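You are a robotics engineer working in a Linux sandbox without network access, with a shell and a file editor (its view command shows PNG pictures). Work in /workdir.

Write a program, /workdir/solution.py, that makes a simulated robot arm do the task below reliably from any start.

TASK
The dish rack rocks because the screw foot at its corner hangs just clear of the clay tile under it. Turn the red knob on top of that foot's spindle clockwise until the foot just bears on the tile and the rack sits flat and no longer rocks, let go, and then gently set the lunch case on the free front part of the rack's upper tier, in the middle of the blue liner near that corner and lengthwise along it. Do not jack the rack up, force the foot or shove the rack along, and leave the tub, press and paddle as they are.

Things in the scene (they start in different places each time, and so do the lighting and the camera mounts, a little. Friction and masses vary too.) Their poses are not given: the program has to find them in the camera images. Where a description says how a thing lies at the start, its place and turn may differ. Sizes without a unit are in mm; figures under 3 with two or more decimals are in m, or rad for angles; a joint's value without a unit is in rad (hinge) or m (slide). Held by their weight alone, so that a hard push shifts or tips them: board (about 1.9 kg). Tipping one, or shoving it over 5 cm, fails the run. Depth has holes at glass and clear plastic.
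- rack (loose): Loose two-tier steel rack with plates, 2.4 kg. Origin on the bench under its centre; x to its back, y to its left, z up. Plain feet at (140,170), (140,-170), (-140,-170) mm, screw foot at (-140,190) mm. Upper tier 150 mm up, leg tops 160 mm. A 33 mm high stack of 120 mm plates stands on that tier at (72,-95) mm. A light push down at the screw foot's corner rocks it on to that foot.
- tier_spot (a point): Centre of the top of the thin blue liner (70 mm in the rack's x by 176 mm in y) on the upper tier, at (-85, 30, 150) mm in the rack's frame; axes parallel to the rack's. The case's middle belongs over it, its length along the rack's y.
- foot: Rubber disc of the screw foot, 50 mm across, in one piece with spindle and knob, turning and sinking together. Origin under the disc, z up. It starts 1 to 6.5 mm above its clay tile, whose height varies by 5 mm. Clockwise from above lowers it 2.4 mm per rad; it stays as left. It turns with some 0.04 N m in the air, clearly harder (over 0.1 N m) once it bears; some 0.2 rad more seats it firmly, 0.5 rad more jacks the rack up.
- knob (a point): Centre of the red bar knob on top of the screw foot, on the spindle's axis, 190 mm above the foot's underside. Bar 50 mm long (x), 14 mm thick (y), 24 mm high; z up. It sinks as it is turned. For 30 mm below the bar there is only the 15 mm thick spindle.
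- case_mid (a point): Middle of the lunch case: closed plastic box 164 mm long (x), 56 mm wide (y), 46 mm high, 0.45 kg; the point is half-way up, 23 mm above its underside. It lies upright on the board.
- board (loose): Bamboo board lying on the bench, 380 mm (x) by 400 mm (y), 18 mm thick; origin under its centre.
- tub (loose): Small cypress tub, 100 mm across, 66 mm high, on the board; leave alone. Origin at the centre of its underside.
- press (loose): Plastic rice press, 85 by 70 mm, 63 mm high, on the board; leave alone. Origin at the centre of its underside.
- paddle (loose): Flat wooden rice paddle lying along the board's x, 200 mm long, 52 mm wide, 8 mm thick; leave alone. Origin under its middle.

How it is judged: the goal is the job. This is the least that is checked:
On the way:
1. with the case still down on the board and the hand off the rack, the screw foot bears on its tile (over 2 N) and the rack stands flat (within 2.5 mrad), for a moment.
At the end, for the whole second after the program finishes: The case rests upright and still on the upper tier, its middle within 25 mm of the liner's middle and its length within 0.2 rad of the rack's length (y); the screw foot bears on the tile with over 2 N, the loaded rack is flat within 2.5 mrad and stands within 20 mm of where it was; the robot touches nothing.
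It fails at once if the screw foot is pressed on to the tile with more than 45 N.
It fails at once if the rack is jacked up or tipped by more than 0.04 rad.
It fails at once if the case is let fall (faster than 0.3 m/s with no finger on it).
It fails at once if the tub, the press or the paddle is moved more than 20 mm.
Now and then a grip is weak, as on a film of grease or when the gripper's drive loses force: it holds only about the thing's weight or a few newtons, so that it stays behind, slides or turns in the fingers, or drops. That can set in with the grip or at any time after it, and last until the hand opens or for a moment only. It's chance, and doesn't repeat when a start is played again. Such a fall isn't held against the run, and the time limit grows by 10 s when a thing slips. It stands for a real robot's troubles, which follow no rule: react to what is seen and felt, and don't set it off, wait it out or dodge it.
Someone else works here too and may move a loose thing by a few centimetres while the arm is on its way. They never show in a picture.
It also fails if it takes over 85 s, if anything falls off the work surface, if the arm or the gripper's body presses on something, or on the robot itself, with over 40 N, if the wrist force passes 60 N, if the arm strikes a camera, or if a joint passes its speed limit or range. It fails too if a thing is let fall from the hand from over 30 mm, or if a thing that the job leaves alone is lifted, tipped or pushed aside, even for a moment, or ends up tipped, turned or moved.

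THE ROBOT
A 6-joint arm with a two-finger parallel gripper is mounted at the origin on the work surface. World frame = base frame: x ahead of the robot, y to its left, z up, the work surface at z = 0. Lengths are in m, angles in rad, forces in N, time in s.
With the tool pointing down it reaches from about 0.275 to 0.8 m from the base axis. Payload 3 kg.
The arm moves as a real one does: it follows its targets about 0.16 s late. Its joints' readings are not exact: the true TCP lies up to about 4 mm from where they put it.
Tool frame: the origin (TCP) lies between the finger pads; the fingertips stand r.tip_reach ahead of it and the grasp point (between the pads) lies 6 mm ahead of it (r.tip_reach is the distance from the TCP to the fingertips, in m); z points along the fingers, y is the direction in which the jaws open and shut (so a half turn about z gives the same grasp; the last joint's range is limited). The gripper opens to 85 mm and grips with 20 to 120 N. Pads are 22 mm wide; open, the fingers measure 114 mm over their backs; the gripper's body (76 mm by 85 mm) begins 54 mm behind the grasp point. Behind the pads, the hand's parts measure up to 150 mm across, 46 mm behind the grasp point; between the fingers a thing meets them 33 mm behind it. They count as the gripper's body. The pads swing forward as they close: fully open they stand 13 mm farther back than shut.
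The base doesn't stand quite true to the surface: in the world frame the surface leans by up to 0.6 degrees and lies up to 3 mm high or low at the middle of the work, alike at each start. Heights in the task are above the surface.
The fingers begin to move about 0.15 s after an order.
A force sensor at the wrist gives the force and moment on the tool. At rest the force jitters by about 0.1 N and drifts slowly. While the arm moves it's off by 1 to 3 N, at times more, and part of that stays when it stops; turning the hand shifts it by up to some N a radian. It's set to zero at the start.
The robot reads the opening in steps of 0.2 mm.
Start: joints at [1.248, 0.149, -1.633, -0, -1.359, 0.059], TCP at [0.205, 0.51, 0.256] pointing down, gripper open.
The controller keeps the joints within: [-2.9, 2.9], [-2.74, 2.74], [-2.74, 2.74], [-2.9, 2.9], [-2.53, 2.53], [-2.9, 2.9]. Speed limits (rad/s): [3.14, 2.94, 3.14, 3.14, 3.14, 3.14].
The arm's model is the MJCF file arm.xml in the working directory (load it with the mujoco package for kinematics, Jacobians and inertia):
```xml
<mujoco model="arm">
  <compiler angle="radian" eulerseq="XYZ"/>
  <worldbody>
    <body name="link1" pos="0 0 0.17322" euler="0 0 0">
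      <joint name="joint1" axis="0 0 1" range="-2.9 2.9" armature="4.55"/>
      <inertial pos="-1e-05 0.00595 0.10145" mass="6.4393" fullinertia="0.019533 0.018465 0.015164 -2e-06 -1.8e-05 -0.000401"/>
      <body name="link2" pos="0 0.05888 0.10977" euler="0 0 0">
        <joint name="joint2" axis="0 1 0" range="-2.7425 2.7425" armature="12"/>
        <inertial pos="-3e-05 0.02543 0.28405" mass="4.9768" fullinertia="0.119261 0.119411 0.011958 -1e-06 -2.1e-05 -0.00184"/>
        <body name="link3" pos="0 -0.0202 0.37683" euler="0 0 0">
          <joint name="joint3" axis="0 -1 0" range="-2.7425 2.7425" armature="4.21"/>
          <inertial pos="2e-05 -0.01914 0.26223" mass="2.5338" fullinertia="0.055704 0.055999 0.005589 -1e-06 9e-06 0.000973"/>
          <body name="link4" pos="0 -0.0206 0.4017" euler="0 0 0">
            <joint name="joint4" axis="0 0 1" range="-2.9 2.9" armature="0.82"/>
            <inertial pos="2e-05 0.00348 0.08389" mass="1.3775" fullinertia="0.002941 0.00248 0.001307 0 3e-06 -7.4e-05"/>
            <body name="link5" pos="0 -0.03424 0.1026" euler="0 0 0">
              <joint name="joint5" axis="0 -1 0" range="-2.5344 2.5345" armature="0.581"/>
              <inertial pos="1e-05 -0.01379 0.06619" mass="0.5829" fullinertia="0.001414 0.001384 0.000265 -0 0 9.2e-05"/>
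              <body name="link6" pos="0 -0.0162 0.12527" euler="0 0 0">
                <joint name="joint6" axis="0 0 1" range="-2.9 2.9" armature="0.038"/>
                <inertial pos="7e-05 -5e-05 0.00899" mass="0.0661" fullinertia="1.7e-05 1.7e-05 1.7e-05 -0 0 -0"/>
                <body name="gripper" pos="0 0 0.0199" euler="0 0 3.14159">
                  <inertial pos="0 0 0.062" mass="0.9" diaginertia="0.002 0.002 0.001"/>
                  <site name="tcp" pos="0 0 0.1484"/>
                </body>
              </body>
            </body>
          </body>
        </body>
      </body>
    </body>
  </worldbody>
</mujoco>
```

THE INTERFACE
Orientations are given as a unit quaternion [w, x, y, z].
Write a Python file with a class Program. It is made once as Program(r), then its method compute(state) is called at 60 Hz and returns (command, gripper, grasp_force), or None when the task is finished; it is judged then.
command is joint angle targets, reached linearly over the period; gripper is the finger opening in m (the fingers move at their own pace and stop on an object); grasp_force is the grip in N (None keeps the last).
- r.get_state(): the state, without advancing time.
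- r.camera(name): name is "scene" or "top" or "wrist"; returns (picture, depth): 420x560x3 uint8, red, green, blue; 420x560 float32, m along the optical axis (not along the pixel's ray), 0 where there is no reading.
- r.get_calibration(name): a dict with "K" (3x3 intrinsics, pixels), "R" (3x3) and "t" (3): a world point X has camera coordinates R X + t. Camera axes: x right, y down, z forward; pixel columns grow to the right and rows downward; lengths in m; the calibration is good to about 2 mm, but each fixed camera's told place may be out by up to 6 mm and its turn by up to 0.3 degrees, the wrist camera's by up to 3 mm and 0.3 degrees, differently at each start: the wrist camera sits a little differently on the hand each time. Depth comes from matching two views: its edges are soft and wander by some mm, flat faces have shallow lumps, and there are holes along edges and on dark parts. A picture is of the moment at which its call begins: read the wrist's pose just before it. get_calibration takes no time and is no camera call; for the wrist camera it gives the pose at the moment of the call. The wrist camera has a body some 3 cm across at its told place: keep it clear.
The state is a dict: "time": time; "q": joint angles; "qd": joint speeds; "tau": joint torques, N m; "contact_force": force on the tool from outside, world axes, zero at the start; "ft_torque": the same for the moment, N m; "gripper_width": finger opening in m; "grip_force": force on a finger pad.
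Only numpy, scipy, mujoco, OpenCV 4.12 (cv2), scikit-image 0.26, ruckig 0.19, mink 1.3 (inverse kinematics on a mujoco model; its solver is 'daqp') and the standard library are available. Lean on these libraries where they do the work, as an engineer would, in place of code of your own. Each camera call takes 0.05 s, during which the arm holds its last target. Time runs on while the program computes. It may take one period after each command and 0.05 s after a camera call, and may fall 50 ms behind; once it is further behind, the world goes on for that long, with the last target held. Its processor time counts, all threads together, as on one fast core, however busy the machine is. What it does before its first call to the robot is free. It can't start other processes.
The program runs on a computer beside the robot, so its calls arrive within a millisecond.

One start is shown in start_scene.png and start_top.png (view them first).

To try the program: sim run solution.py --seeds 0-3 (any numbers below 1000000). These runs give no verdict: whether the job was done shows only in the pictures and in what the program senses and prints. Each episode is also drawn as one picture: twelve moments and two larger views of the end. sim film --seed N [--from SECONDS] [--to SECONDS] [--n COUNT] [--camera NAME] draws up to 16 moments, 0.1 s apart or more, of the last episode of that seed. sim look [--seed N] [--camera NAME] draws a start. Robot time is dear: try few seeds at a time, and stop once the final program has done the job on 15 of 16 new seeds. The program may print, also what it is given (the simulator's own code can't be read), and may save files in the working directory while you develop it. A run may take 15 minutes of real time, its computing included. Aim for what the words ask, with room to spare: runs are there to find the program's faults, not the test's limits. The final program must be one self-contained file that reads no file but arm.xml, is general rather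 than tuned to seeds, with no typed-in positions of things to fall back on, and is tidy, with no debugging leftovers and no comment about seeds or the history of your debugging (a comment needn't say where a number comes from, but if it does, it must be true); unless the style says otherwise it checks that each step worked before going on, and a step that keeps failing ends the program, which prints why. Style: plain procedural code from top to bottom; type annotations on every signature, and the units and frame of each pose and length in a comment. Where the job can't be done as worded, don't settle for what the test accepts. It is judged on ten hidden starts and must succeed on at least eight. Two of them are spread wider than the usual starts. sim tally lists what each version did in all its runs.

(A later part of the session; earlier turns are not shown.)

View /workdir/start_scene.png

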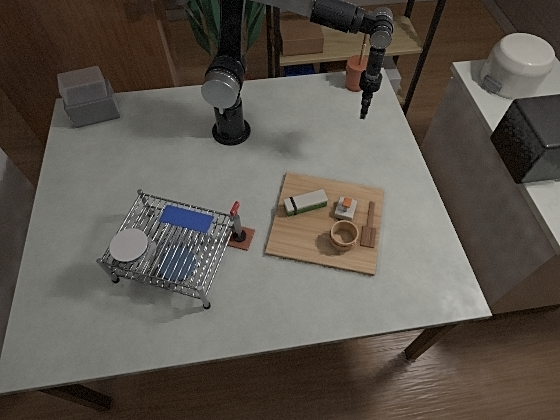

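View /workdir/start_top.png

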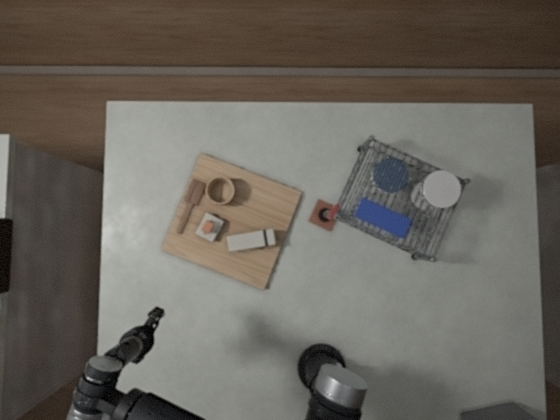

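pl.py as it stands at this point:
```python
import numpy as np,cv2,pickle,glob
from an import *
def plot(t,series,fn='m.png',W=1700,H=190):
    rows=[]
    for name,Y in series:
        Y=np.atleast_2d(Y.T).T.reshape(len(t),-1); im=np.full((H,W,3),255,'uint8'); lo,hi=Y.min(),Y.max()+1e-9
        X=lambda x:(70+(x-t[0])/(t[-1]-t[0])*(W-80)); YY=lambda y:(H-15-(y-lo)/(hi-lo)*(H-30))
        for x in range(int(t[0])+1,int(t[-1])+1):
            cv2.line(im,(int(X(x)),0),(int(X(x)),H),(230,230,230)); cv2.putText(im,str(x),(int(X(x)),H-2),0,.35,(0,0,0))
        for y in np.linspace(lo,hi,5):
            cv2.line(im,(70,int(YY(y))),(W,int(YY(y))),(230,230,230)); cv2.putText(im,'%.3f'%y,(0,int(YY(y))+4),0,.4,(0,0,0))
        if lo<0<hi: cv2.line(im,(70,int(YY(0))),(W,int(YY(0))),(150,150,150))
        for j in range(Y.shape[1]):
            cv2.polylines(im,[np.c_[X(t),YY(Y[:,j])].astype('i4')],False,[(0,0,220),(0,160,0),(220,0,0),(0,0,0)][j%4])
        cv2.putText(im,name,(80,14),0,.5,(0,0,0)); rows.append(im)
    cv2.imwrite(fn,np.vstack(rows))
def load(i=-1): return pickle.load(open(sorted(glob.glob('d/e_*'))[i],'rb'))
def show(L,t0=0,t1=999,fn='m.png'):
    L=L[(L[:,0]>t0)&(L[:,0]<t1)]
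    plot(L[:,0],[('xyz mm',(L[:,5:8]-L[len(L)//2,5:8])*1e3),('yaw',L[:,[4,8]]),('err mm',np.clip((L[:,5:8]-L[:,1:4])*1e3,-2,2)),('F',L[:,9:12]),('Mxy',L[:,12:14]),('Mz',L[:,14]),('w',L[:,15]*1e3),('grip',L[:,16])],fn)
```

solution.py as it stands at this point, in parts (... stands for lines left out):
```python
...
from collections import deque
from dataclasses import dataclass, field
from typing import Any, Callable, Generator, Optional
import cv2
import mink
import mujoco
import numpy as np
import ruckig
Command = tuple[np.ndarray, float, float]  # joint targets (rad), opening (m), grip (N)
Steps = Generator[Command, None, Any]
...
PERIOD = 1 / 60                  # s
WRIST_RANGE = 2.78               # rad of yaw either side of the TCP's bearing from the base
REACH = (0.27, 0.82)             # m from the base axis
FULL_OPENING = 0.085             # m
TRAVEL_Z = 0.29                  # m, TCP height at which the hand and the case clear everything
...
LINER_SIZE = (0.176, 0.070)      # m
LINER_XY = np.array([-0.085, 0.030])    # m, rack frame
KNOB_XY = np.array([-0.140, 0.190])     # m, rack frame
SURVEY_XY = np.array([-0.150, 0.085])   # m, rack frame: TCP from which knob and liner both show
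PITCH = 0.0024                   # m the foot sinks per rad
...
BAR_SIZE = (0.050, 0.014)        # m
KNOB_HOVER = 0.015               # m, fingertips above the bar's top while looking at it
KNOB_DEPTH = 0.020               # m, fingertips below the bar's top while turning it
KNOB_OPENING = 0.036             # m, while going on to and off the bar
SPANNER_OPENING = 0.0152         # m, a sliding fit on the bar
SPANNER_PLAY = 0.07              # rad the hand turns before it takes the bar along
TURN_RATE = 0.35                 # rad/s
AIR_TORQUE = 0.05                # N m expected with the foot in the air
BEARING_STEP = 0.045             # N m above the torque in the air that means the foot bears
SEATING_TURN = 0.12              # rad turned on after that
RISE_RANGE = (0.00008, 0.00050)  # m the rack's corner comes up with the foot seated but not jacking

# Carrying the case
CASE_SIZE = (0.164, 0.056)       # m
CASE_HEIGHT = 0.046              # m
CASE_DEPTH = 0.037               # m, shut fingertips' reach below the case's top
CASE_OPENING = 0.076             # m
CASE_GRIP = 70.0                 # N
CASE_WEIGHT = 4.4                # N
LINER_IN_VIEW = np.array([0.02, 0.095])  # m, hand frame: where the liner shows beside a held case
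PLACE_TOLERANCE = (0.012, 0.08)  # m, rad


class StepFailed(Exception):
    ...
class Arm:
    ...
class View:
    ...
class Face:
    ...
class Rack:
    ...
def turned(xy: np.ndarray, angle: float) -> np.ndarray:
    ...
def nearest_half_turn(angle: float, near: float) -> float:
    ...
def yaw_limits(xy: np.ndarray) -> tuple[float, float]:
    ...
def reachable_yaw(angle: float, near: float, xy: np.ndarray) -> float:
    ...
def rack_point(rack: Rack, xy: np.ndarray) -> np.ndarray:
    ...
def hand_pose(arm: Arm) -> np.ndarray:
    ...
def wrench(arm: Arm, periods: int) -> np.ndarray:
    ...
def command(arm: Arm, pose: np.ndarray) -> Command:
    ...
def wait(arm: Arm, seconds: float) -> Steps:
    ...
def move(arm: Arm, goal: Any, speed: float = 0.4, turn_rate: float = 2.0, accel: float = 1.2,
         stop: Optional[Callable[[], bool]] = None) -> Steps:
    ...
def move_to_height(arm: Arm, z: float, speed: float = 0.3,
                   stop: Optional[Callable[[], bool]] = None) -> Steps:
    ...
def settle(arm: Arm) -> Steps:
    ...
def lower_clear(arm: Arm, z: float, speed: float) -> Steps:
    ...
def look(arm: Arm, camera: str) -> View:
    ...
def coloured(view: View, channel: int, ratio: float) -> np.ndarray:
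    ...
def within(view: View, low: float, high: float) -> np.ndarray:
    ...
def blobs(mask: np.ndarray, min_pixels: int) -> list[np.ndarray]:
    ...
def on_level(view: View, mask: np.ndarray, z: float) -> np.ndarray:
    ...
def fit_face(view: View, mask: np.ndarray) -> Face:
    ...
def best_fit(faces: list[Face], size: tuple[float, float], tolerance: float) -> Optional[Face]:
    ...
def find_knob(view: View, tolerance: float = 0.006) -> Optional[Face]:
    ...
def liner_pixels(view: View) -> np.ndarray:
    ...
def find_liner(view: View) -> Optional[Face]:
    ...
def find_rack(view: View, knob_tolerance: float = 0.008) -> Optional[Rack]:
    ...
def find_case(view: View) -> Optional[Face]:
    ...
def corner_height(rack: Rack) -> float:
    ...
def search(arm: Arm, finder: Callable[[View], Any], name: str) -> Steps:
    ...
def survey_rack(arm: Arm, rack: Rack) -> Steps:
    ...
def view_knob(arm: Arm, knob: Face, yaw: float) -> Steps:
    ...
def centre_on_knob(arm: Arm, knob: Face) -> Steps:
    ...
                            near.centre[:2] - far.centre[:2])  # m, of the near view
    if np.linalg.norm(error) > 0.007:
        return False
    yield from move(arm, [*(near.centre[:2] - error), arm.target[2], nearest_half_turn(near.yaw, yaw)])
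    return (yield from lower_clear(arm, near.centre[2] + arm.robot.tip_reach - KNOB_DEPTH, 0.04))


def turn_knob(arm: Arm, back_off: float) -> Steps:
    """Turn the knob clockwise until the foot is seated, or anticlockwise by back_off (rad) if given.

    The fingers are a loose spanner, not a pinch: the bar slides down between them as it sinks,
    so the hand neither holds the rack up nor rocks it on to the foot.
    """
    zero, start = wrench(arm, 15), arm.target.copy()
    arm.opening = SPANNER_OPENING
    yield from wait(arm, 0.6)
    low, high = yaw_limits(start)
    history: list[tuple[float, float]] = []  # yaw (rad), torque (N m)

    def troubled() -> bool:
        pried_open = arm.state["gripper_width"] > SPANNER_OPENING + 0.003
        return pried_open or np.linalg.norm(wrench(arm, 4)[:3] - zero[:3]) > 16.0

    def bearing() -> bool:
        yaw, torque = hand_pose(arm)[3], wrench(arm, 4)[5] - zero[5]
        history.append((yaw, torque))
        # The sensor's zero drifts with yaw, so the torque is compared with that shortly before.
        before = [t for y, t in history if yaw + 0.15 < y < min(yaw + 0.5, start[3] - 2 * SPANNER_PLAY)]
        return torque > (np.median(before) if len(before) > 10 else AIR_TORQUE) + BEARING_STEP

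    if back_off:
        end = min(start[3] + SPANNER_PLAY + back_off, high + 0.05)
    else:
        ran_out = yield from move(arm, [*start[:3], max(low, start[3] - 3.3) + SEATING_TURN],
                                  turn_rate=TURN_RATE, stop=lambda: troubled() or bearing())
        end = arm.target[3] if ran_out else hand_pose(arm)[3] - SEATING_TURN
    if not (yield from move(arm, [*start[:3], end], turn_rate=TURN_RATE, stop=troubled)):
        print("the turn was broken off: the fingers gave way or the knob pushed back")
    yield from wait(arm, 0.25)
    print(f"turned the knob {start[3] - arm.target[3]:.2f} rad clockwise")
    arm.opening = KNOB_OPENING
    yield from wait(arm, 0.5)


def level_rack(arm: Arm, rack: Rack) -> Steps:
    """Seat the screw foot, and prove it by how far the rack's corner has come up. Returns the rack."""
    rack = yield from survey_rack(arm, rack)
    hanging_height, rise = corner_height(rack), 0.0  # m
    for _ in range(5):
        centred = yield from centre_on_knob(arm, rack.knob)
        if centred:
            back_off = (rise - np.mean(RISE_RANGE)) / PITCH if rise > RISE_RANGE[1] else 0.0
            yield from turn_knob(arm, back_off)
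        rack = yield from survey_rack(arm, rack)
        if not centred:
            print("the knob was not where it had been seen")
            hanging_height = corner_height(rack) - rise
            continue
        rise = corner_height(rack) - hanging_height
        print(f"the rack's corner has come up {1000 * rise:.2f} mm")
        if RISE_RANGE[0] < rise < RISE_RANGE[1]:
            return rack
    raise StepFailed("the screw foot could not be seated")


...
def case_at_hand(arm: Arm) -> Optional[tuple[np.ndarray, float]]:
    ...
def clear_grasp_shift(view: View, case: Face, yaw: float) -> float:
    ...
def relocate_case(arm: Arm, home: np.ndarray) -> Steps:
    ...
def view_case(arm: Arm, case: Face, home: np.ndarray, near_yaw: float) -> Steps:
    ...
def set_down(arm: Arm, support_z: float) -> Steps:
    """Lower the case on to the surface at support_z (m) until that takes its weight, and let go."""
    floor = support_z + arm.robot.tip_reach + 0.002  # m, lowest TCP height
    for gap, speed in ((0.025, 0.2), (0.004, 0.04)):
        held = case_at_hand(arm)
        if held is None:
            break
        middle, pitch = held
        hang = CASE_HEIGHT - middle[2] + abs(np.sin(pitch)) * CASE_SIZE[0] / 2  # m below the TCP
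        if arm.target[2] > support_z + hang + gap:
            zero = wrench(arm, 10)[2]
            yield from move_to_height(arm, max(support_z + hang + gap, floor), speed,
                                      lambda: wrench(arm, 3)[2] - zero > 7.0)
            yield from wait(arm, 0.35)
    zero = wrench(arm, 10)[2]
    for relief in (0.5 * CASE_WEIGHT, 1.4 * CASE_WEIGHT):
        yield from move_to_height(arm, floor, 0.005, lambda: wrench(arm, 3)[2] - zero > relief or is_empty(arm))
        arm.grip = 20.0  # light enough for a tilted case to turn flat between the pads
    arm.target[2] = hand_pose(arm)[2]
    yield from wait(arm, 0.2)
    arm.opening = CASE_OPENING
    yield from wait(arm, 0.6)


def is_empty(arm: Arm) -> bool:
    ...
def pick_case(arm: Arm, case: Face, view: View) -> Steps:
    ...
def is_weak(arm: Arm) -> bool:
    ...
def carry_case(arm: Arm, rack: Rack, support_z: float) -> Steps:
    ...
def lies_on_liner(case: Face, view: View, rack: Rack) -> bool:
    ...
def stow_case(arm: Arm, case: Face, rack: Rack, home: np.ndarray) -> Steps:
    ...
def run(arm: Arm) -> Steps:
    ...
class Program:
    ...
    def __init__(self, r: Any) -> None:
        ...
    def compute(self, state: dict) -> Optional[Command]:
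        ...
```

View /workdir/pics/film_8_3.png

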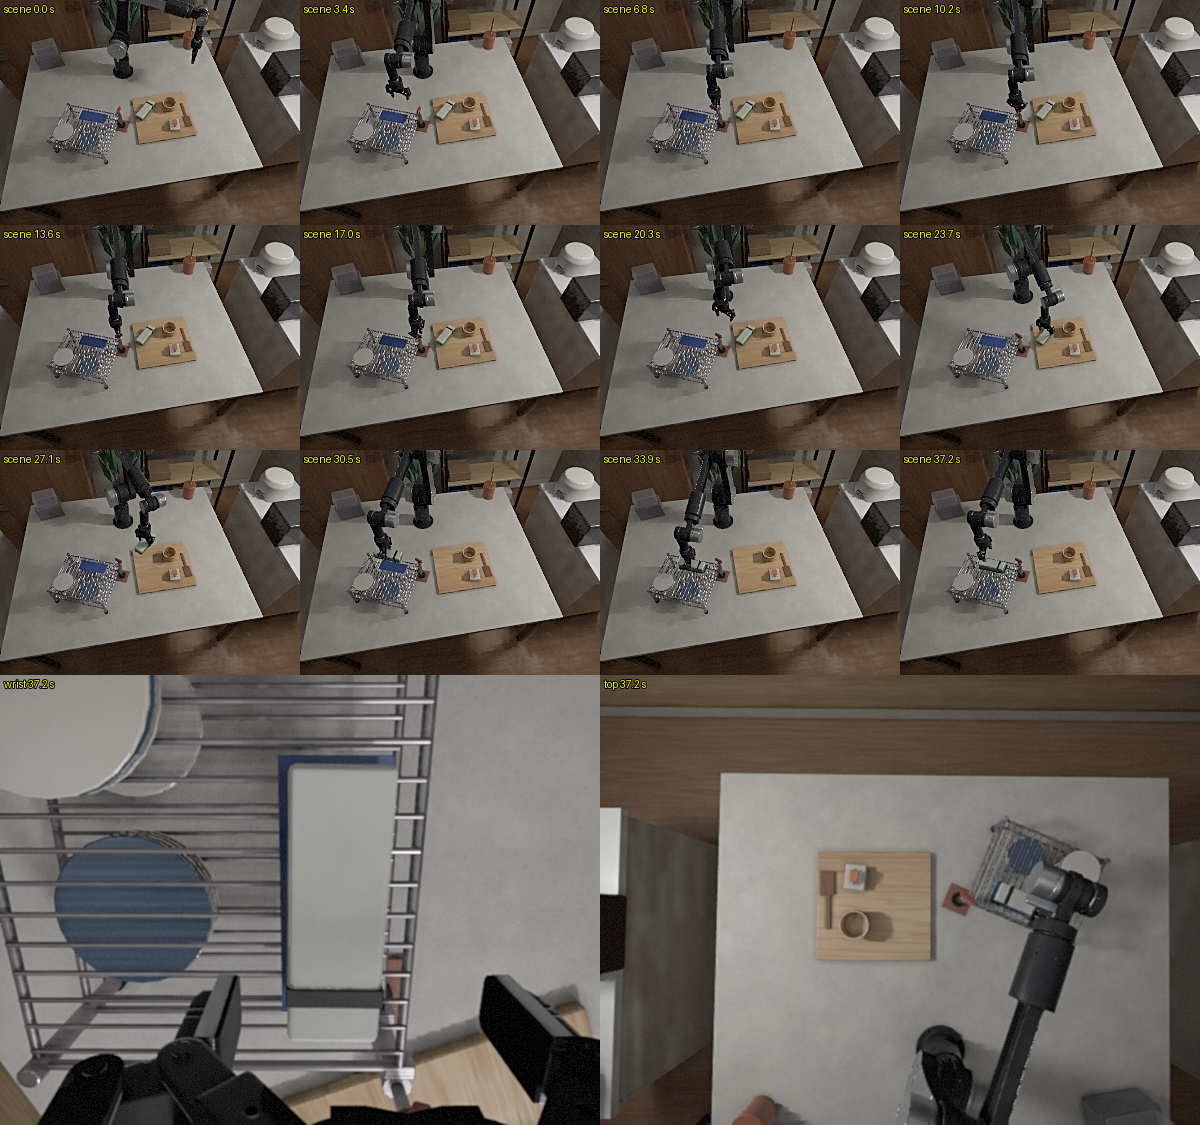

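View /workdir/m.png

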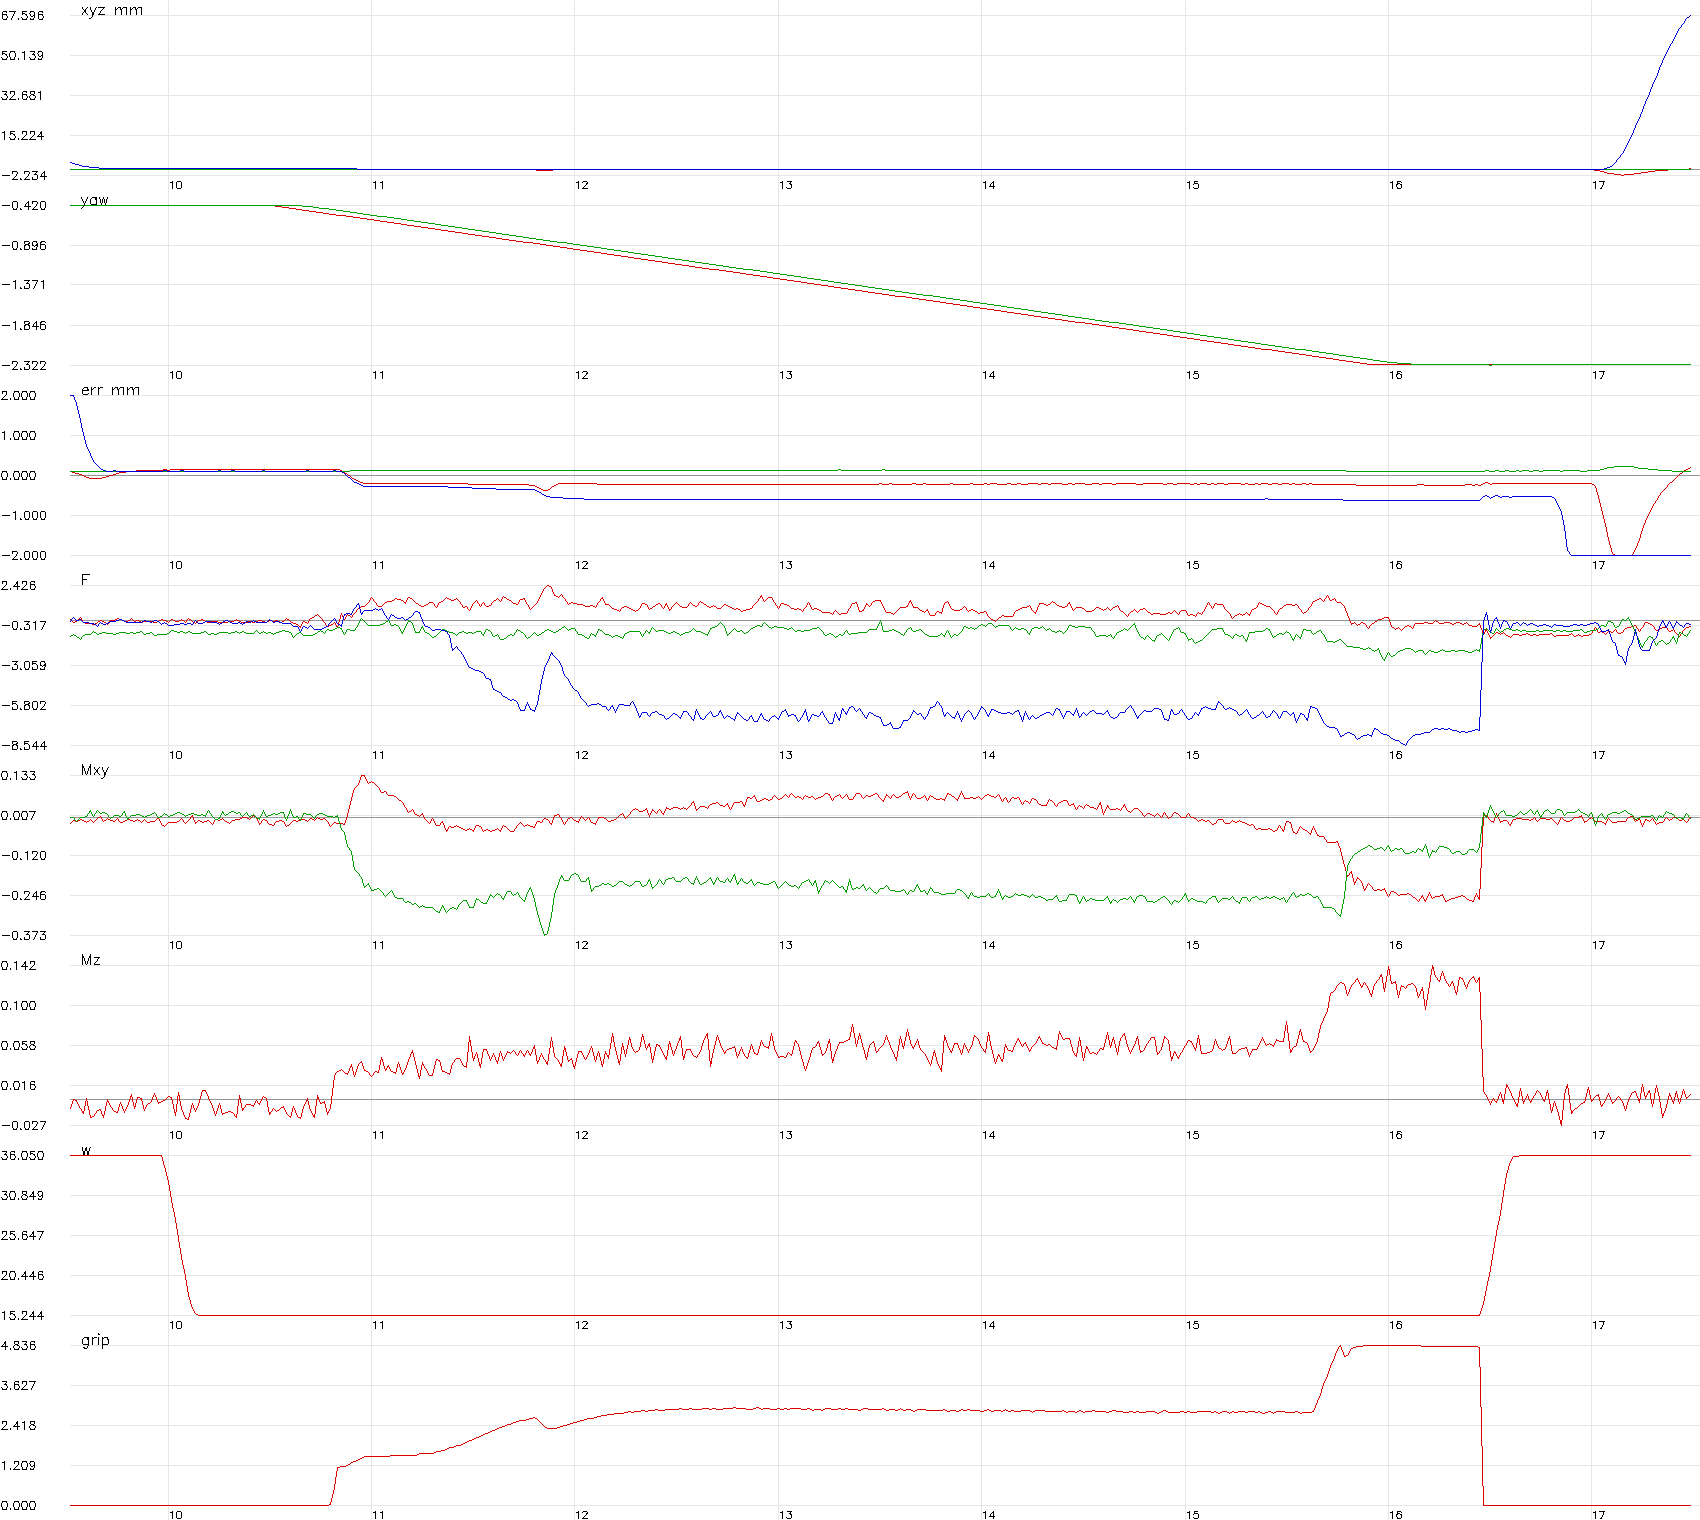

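```bash
cd /workdir; python - <<'E'
s=open('solution.py').read()
s=s.replace("CASE_GRIP = 70.0 ","CASE_GRIP = 35.0 ").replace("SEATING_TURN = 0.12 ","SEATING_TURN = 0.10 ")
s=s.replace("RISE_RANGE =","PULL_LIMIT = 4.0                 # N of the rack's weight on the fingers above which the hand sinks\nRISE_RANGE =",1)
a=s.index("def turn_knob"); b=s.index("def level_rack")
s=s[:a]+'''def turn_is_troubled(arm: Arm, zero: np.ndarray) -> bool:
    """Whether the bar pries the fingers open or pushes hard; zero is the free hand's wrench."""
    pried_open = arm.state["gripper_width"] > SPANNER_OPENING + 0.003
    return bool(pried_open or np.linalg.norm(wrench(arm, 4)[:3] - zero[:3]) > 16.0)


def turn_until_bearing(arm: Arm, zero: np.ndarray) -> Steps:
    """Turn clockwise until the torque steps up. Returns False if the turn had to end before that."""
    start = arm.target[3]
    last = max(yaw_limits(arm.target)[0], start - 3.3) + SEATING_TURN
    history: list[tuple[float, float]] = []  # yaw (rad), torque (N m)
    while arm.target[3] > last and not turn_is_troubled(arm, zero):
        yaw, load = hand_pose(arm)[3], wrench(arm, 4) - zero
        history.append((yaw, load[5]))
        # The sensor's zero drifts with yaw, so the torque is compared with that shortly before.
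        before = [t for y, t in history if yaw + 0.15 < y < min(yaw + 0.5, start - 2 * SPANNER_PLAY)]
        if load[5] > (np.median(before) if len(before) > 10 else AIR_TORQUE) + BEARING_STEP:
            return True
        sink = 1.2 * PITCH if -load[2] > PULL_LIMIT else 0.0
        arm.velocity = -TURN_RATE * np.array([0.0, 0.0, sink, 1.0])
        yield command(arm, arm.target + PERIOD * arm.velocity)
    return False


def turn_knob(arm: Arm, back_off: float) -> Steps:
    """Turn the knob clockwise until the foot is seated, or anticlockwise by back_off (rad) if not 0.

    The fingers are a loose spanner, not a pinch: the bar can slide between them as it sinks,
    so the hand neither lifts the rack nor rocks it on to the foot.
    """
    zero, start = wrench(arm, 15), arm.target[3]
    arm.opening = SPANNER_OPENING
    yield from wait(arm, 0.5)
    if back_off:
        end = min(start + SPANNER_PLAY + back_off, yaw_limits(arm.target)[1] + 0.05)
    elif (yield from turn_until_bearing(arm, zero)):
        end = hand_pose(arm)[3] - SEATING_TURN
    else:
        print("the turn ended before the foot was felt to bear")
        end = arm.target[3]
    yield from move(arm, [*arm.target[:3], end], turn_rate=TURN_RATE, stop=lambda: turn_is_troubled(arm, zero))
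    yield from wait(arm, 0.25)
    print(f"turned the knob {start - arm.target[3]:.2f} rad clockwise")
    arm.opening = KNOB_OPENING
    yield from wait(arm, 0.4)


'''+s[b:]
a=s.index("    zero = wrench(arm, 10)[2]\n    for relief"); b=s.index("    arm.target[2] = hand_pose(arm)[2]")
s=s[:a]+'''    zero = wrench(arm, 10)[2]
    relief = CASE_WEIGHT + (8.0 if abs(pitch) > 0.04 else 1.0)  # N; more presses a tilted case flat
    yield from move_to_height(arm, floor, 0.005, lambda: wrench(arm, 3)[2] - zero > relief or is_empty(arm))
'''+s[b:]
s=s.replace("    for gap, speed in ((0.025","    pitch = 0.0\n    for gap, speed in ((0.025")
open('solution.py','w').write(s)
E
cat >> rec.txt <<'E'
np.set_printoptions(precision=4,suppress=True,linewidth=200)
E
cat solution.py rec.txt > dev.py; sim run dev.py --seeds 5-8;  python -c "
from pl import *
L,I=load();show(L,9,L[-1,0])"
```

View /workdir/m.png

```text
seed 5: ran (39.0 s)
  peaks (forces smoothed over 0.04 s; joint_speed as a share of its limit): {'wrist_N': 8.85, 'joint_speed': 0.69}
  printed:
    17.4 turned the knob 2.05 rad clockwise
    20.6 the rack's corner has come up 0.26 mm
    22.6 DBG [-0.1001  0.4125 -0.131 ] 1.5105065042599488 0 0 [0.1606 0.0566]
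    27.5 DBG 0.0 (array([-0.0028,  0.0015, -0.0502]), -0.006647308825282172) (array([-0.0024, -0.001 ,  0.0121]), -0.008781819232032632) (array([-0.0023, -0.001 ,  0.0121]), -0.010329652041670153) 39.67842936515808 [ 1.079  -0.2993 -5.081  -0.0224 -0.0793 -0.0193]
    30.9 DBG (array([-0.0028, -0.0008,  0.012 ]), -0.008772699442998026) (array([-0.0031, -0.0009, -0.0004]), array([0.1744, 0.0702]))
    37.6 DBG [-0.     -0.0031 -0.0005] -0.007488642537734735 0 1853 [0.1605 0.0566]
    37.6 done: the rack is level and the case lies on the liner
    37.6 log 1799217857449909524
seed 6: ran (37.22 s)
  peaks (forces smoothed over 0.04 s; joint_speed as a share of its limit): {'wrist_N': 13.51, 'joint_speed': 0.71}
  printed:
    15.8 turned the knob 1.43 rad clockwise
    18.7 the rack's corner has come up 0.27 mm
    20.9 DBG [-0.0874  0.4517 -0.131 ] 0.5968039640242355 0 0 [0.1614 0.0566]
    25.8 DBG 0.0 (array([-0.0021,  0.0013, -0.0494]), -0.008829757133991402) (array([-0.0024, -0.0009,  0.0131]), -0.011008953303882801) (array([-0.0024, -0.0009,  0.0131]), -0.011019726602556557) 37.97856632620096 [ 0.3372 -2.3598 -4.1988 -0.072  -0.018   0.0814]
    29.3 DBG (array([-0.0027, -0.0009,  0.0094]), -0.006044662403983641) (array([-0.0016,  0.0028,  0.    ]), array([0.1756, 0.0702]))
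    35.9 DBG [-0.0007 -0.0025 -0.0005] -0.006767841343947811 0 1851 [0.161  0.0567]
    35.9 done: the rack is level and the case lies on the liner
    35.9 log 1799217857587275442
seed 7: ran (40.7 s)
  peaks (forces smoothed over 0.04 s; joint_speed as a share of its limit): {'wrist_N': 16.75, 'joint_speed': 0.67}
  printed:
    18.1 the turn ended before the foot was felt to bear
    18.7 turned the knob 2.64 rad clockwise
    22.3 the rack's corner has come up 0.11 mm
    24.4 DBG [-0.0724  0.4209 -0.1306] 1.5384052631847014 0 0 [0.1618 0.0569]
    29.2 DBG 0.0 (array([-0.0021,  0.0016, -0.0499]), -0.015851040723216674) (array([-0.0023,  0.0006,  0.0123]), -0.016434097260774192) (array([-0.0023,  0.0006,  0.0122]), -0.017808944058909645) 38.090281784534454 [-0.0466 -0.9254 -4.804  -0.0268 -0.0048 -0.0079]
    32.5 DBG (array([-0.0023,  0.0007,  0.0121]), -0.016293849286989508) (array([ 0.0002,  0.0007, -0.0003]), array([0.1742, 0.0699]))
    39.4 DBG [-0.0007 -0.003  -0.0004] -0.000494119891791156 0 1859 [0.16   0.0571]
    39.4 done: the rack is level and the case lies on the liner
    39.4 log 1799217857621734817
seed 8: ran (37.38 s)
  peaks (forces smoothed over 0.04 s; joint_speed as a share of its limit): {'wrist_N': 16.03, 'joint_speed': 0.71}
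  printed:
    16.1 turned the knob 1.91 rad clockwise
    19.2 the rack's corner has come up 0.23 mm
    21.2 DBG [-0.0643  0.4023 -0.1313] 0.38210213069470345 0 0 [0.1609 0.0563]
    26.2 DBG 0.0 (array([-0.0021,  0.0001, -0.0495]), -0.008298762295442156) (array([-0.0029,  0.0005,  0.0123]), -0.010453254599520472) (array([-0.0029,  0.0004,  0.0122]), -0.010017441246214826) 38.08420278131962 [ 1.09    3.7678 -4.608  -0.0048 -0.0008  0.011 ]
    29.4 DBG (array([-0.0029,  0.0007,  0.0122]), -0.01013661130650885) (array([ 0.0009,  0.0013, -0.0006]), array([0.1749, 0.0694]))
    36.0 DBG [-0.001  -0.0029 -0.0005] -0.00998006302701726 0 1523 [0.1604 0.0563]
    36.0 done: the rack is level and the case lies on the liner
    36.0 log 1799217857655703271
seed 5 drawn, picture: /workdir/pics/film_12_5.png
seed 6 drawn, picture: /workdir/pics/film_12_6.png
seed 7 drawn, picture: /workdir/pics/film_12_7.png
seed 8 drawn, picture: /workdir/pics/film_12_8.png
4 run
```

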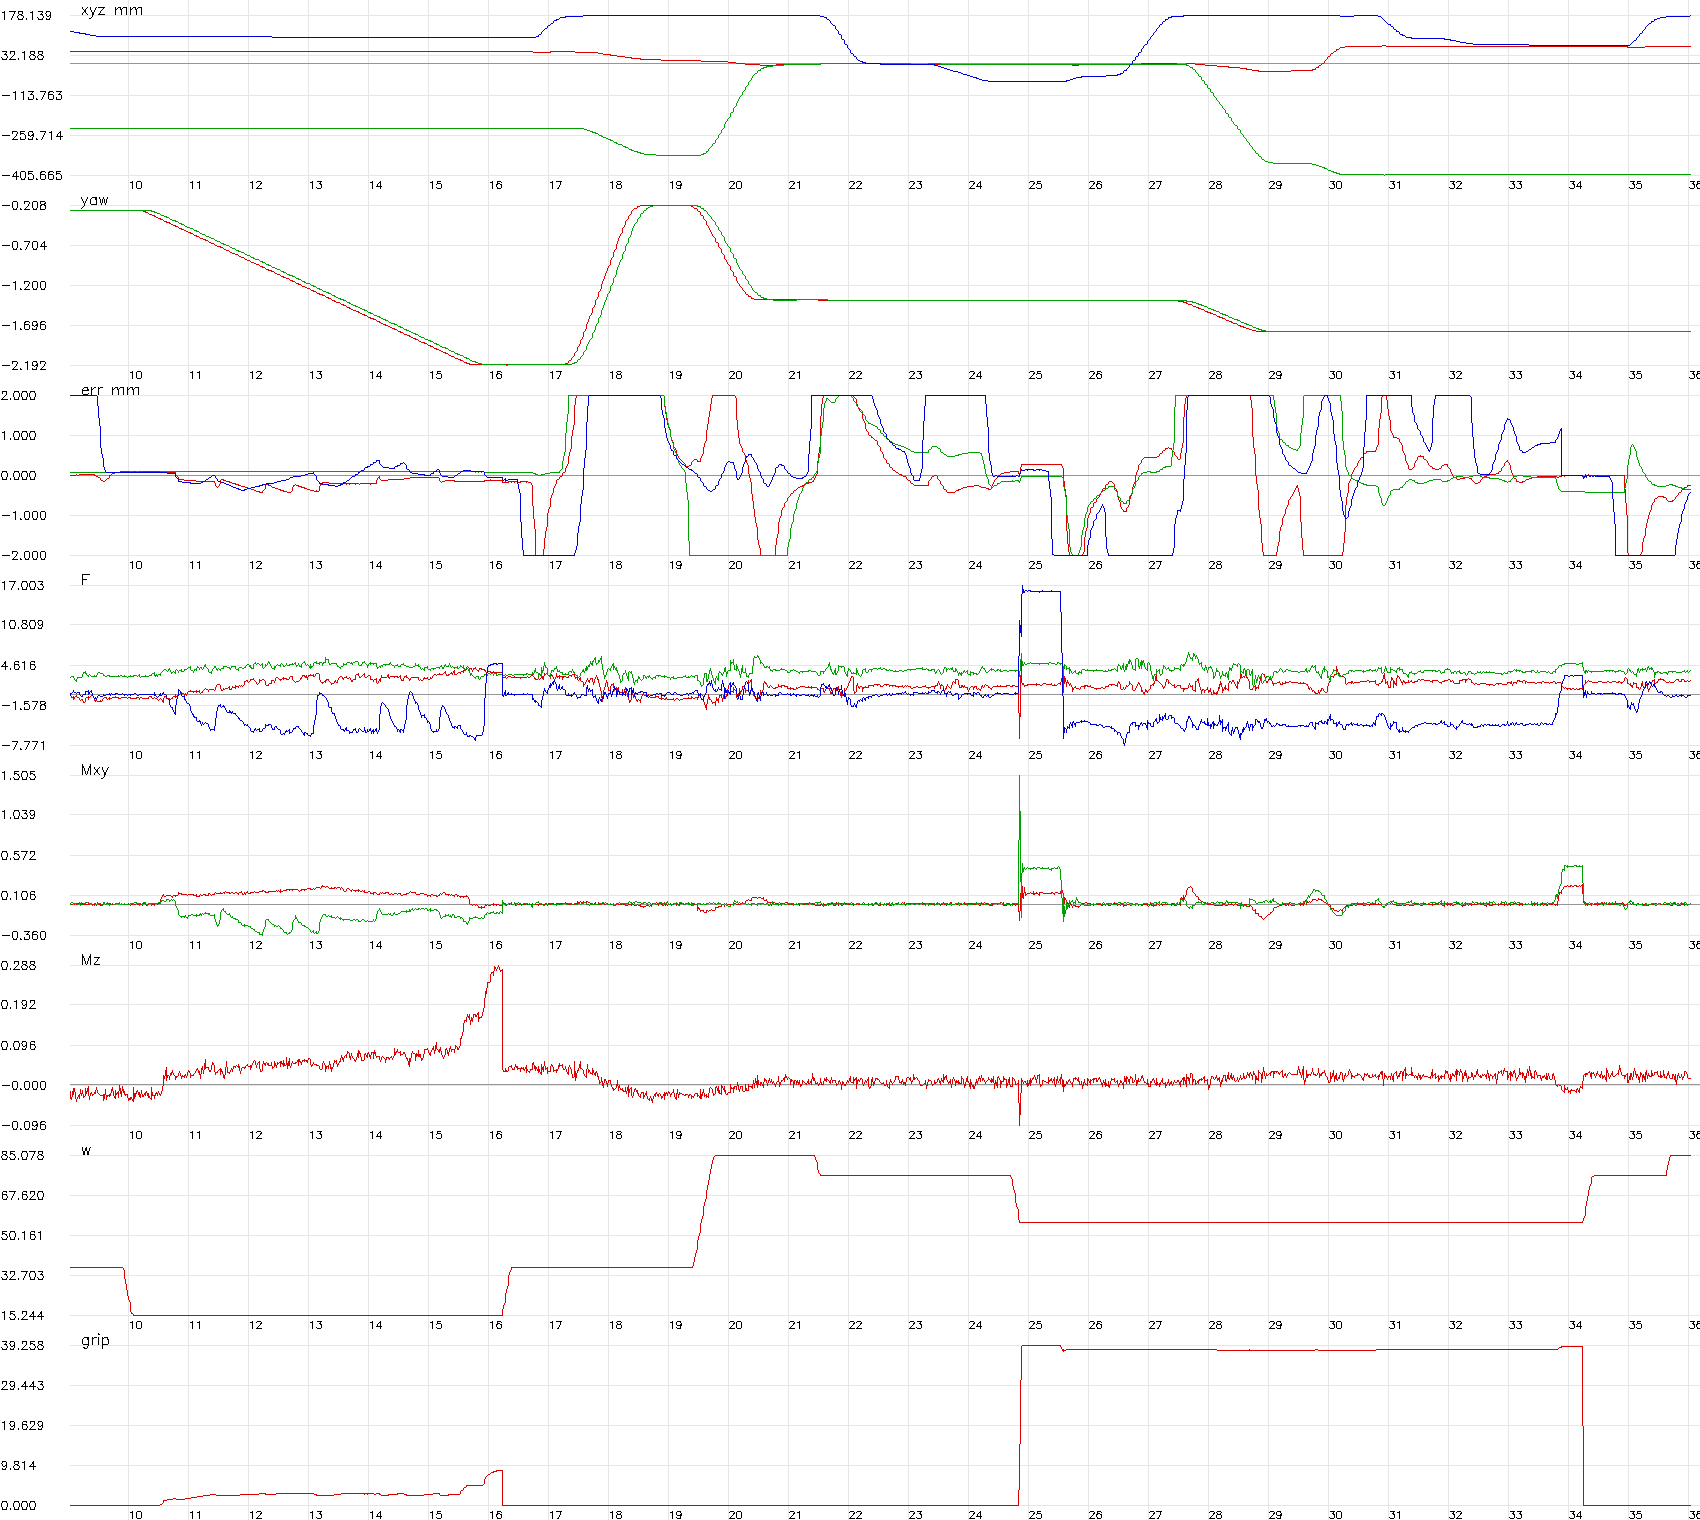

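```bash
cd /workdir; python -c "
from pl import *
L,I=load(-2);show(L,14,20);L,I=load(-3);show(L,24,36,'m2.png')"
```

View /workdir/m.png

View /workdir/m2.png

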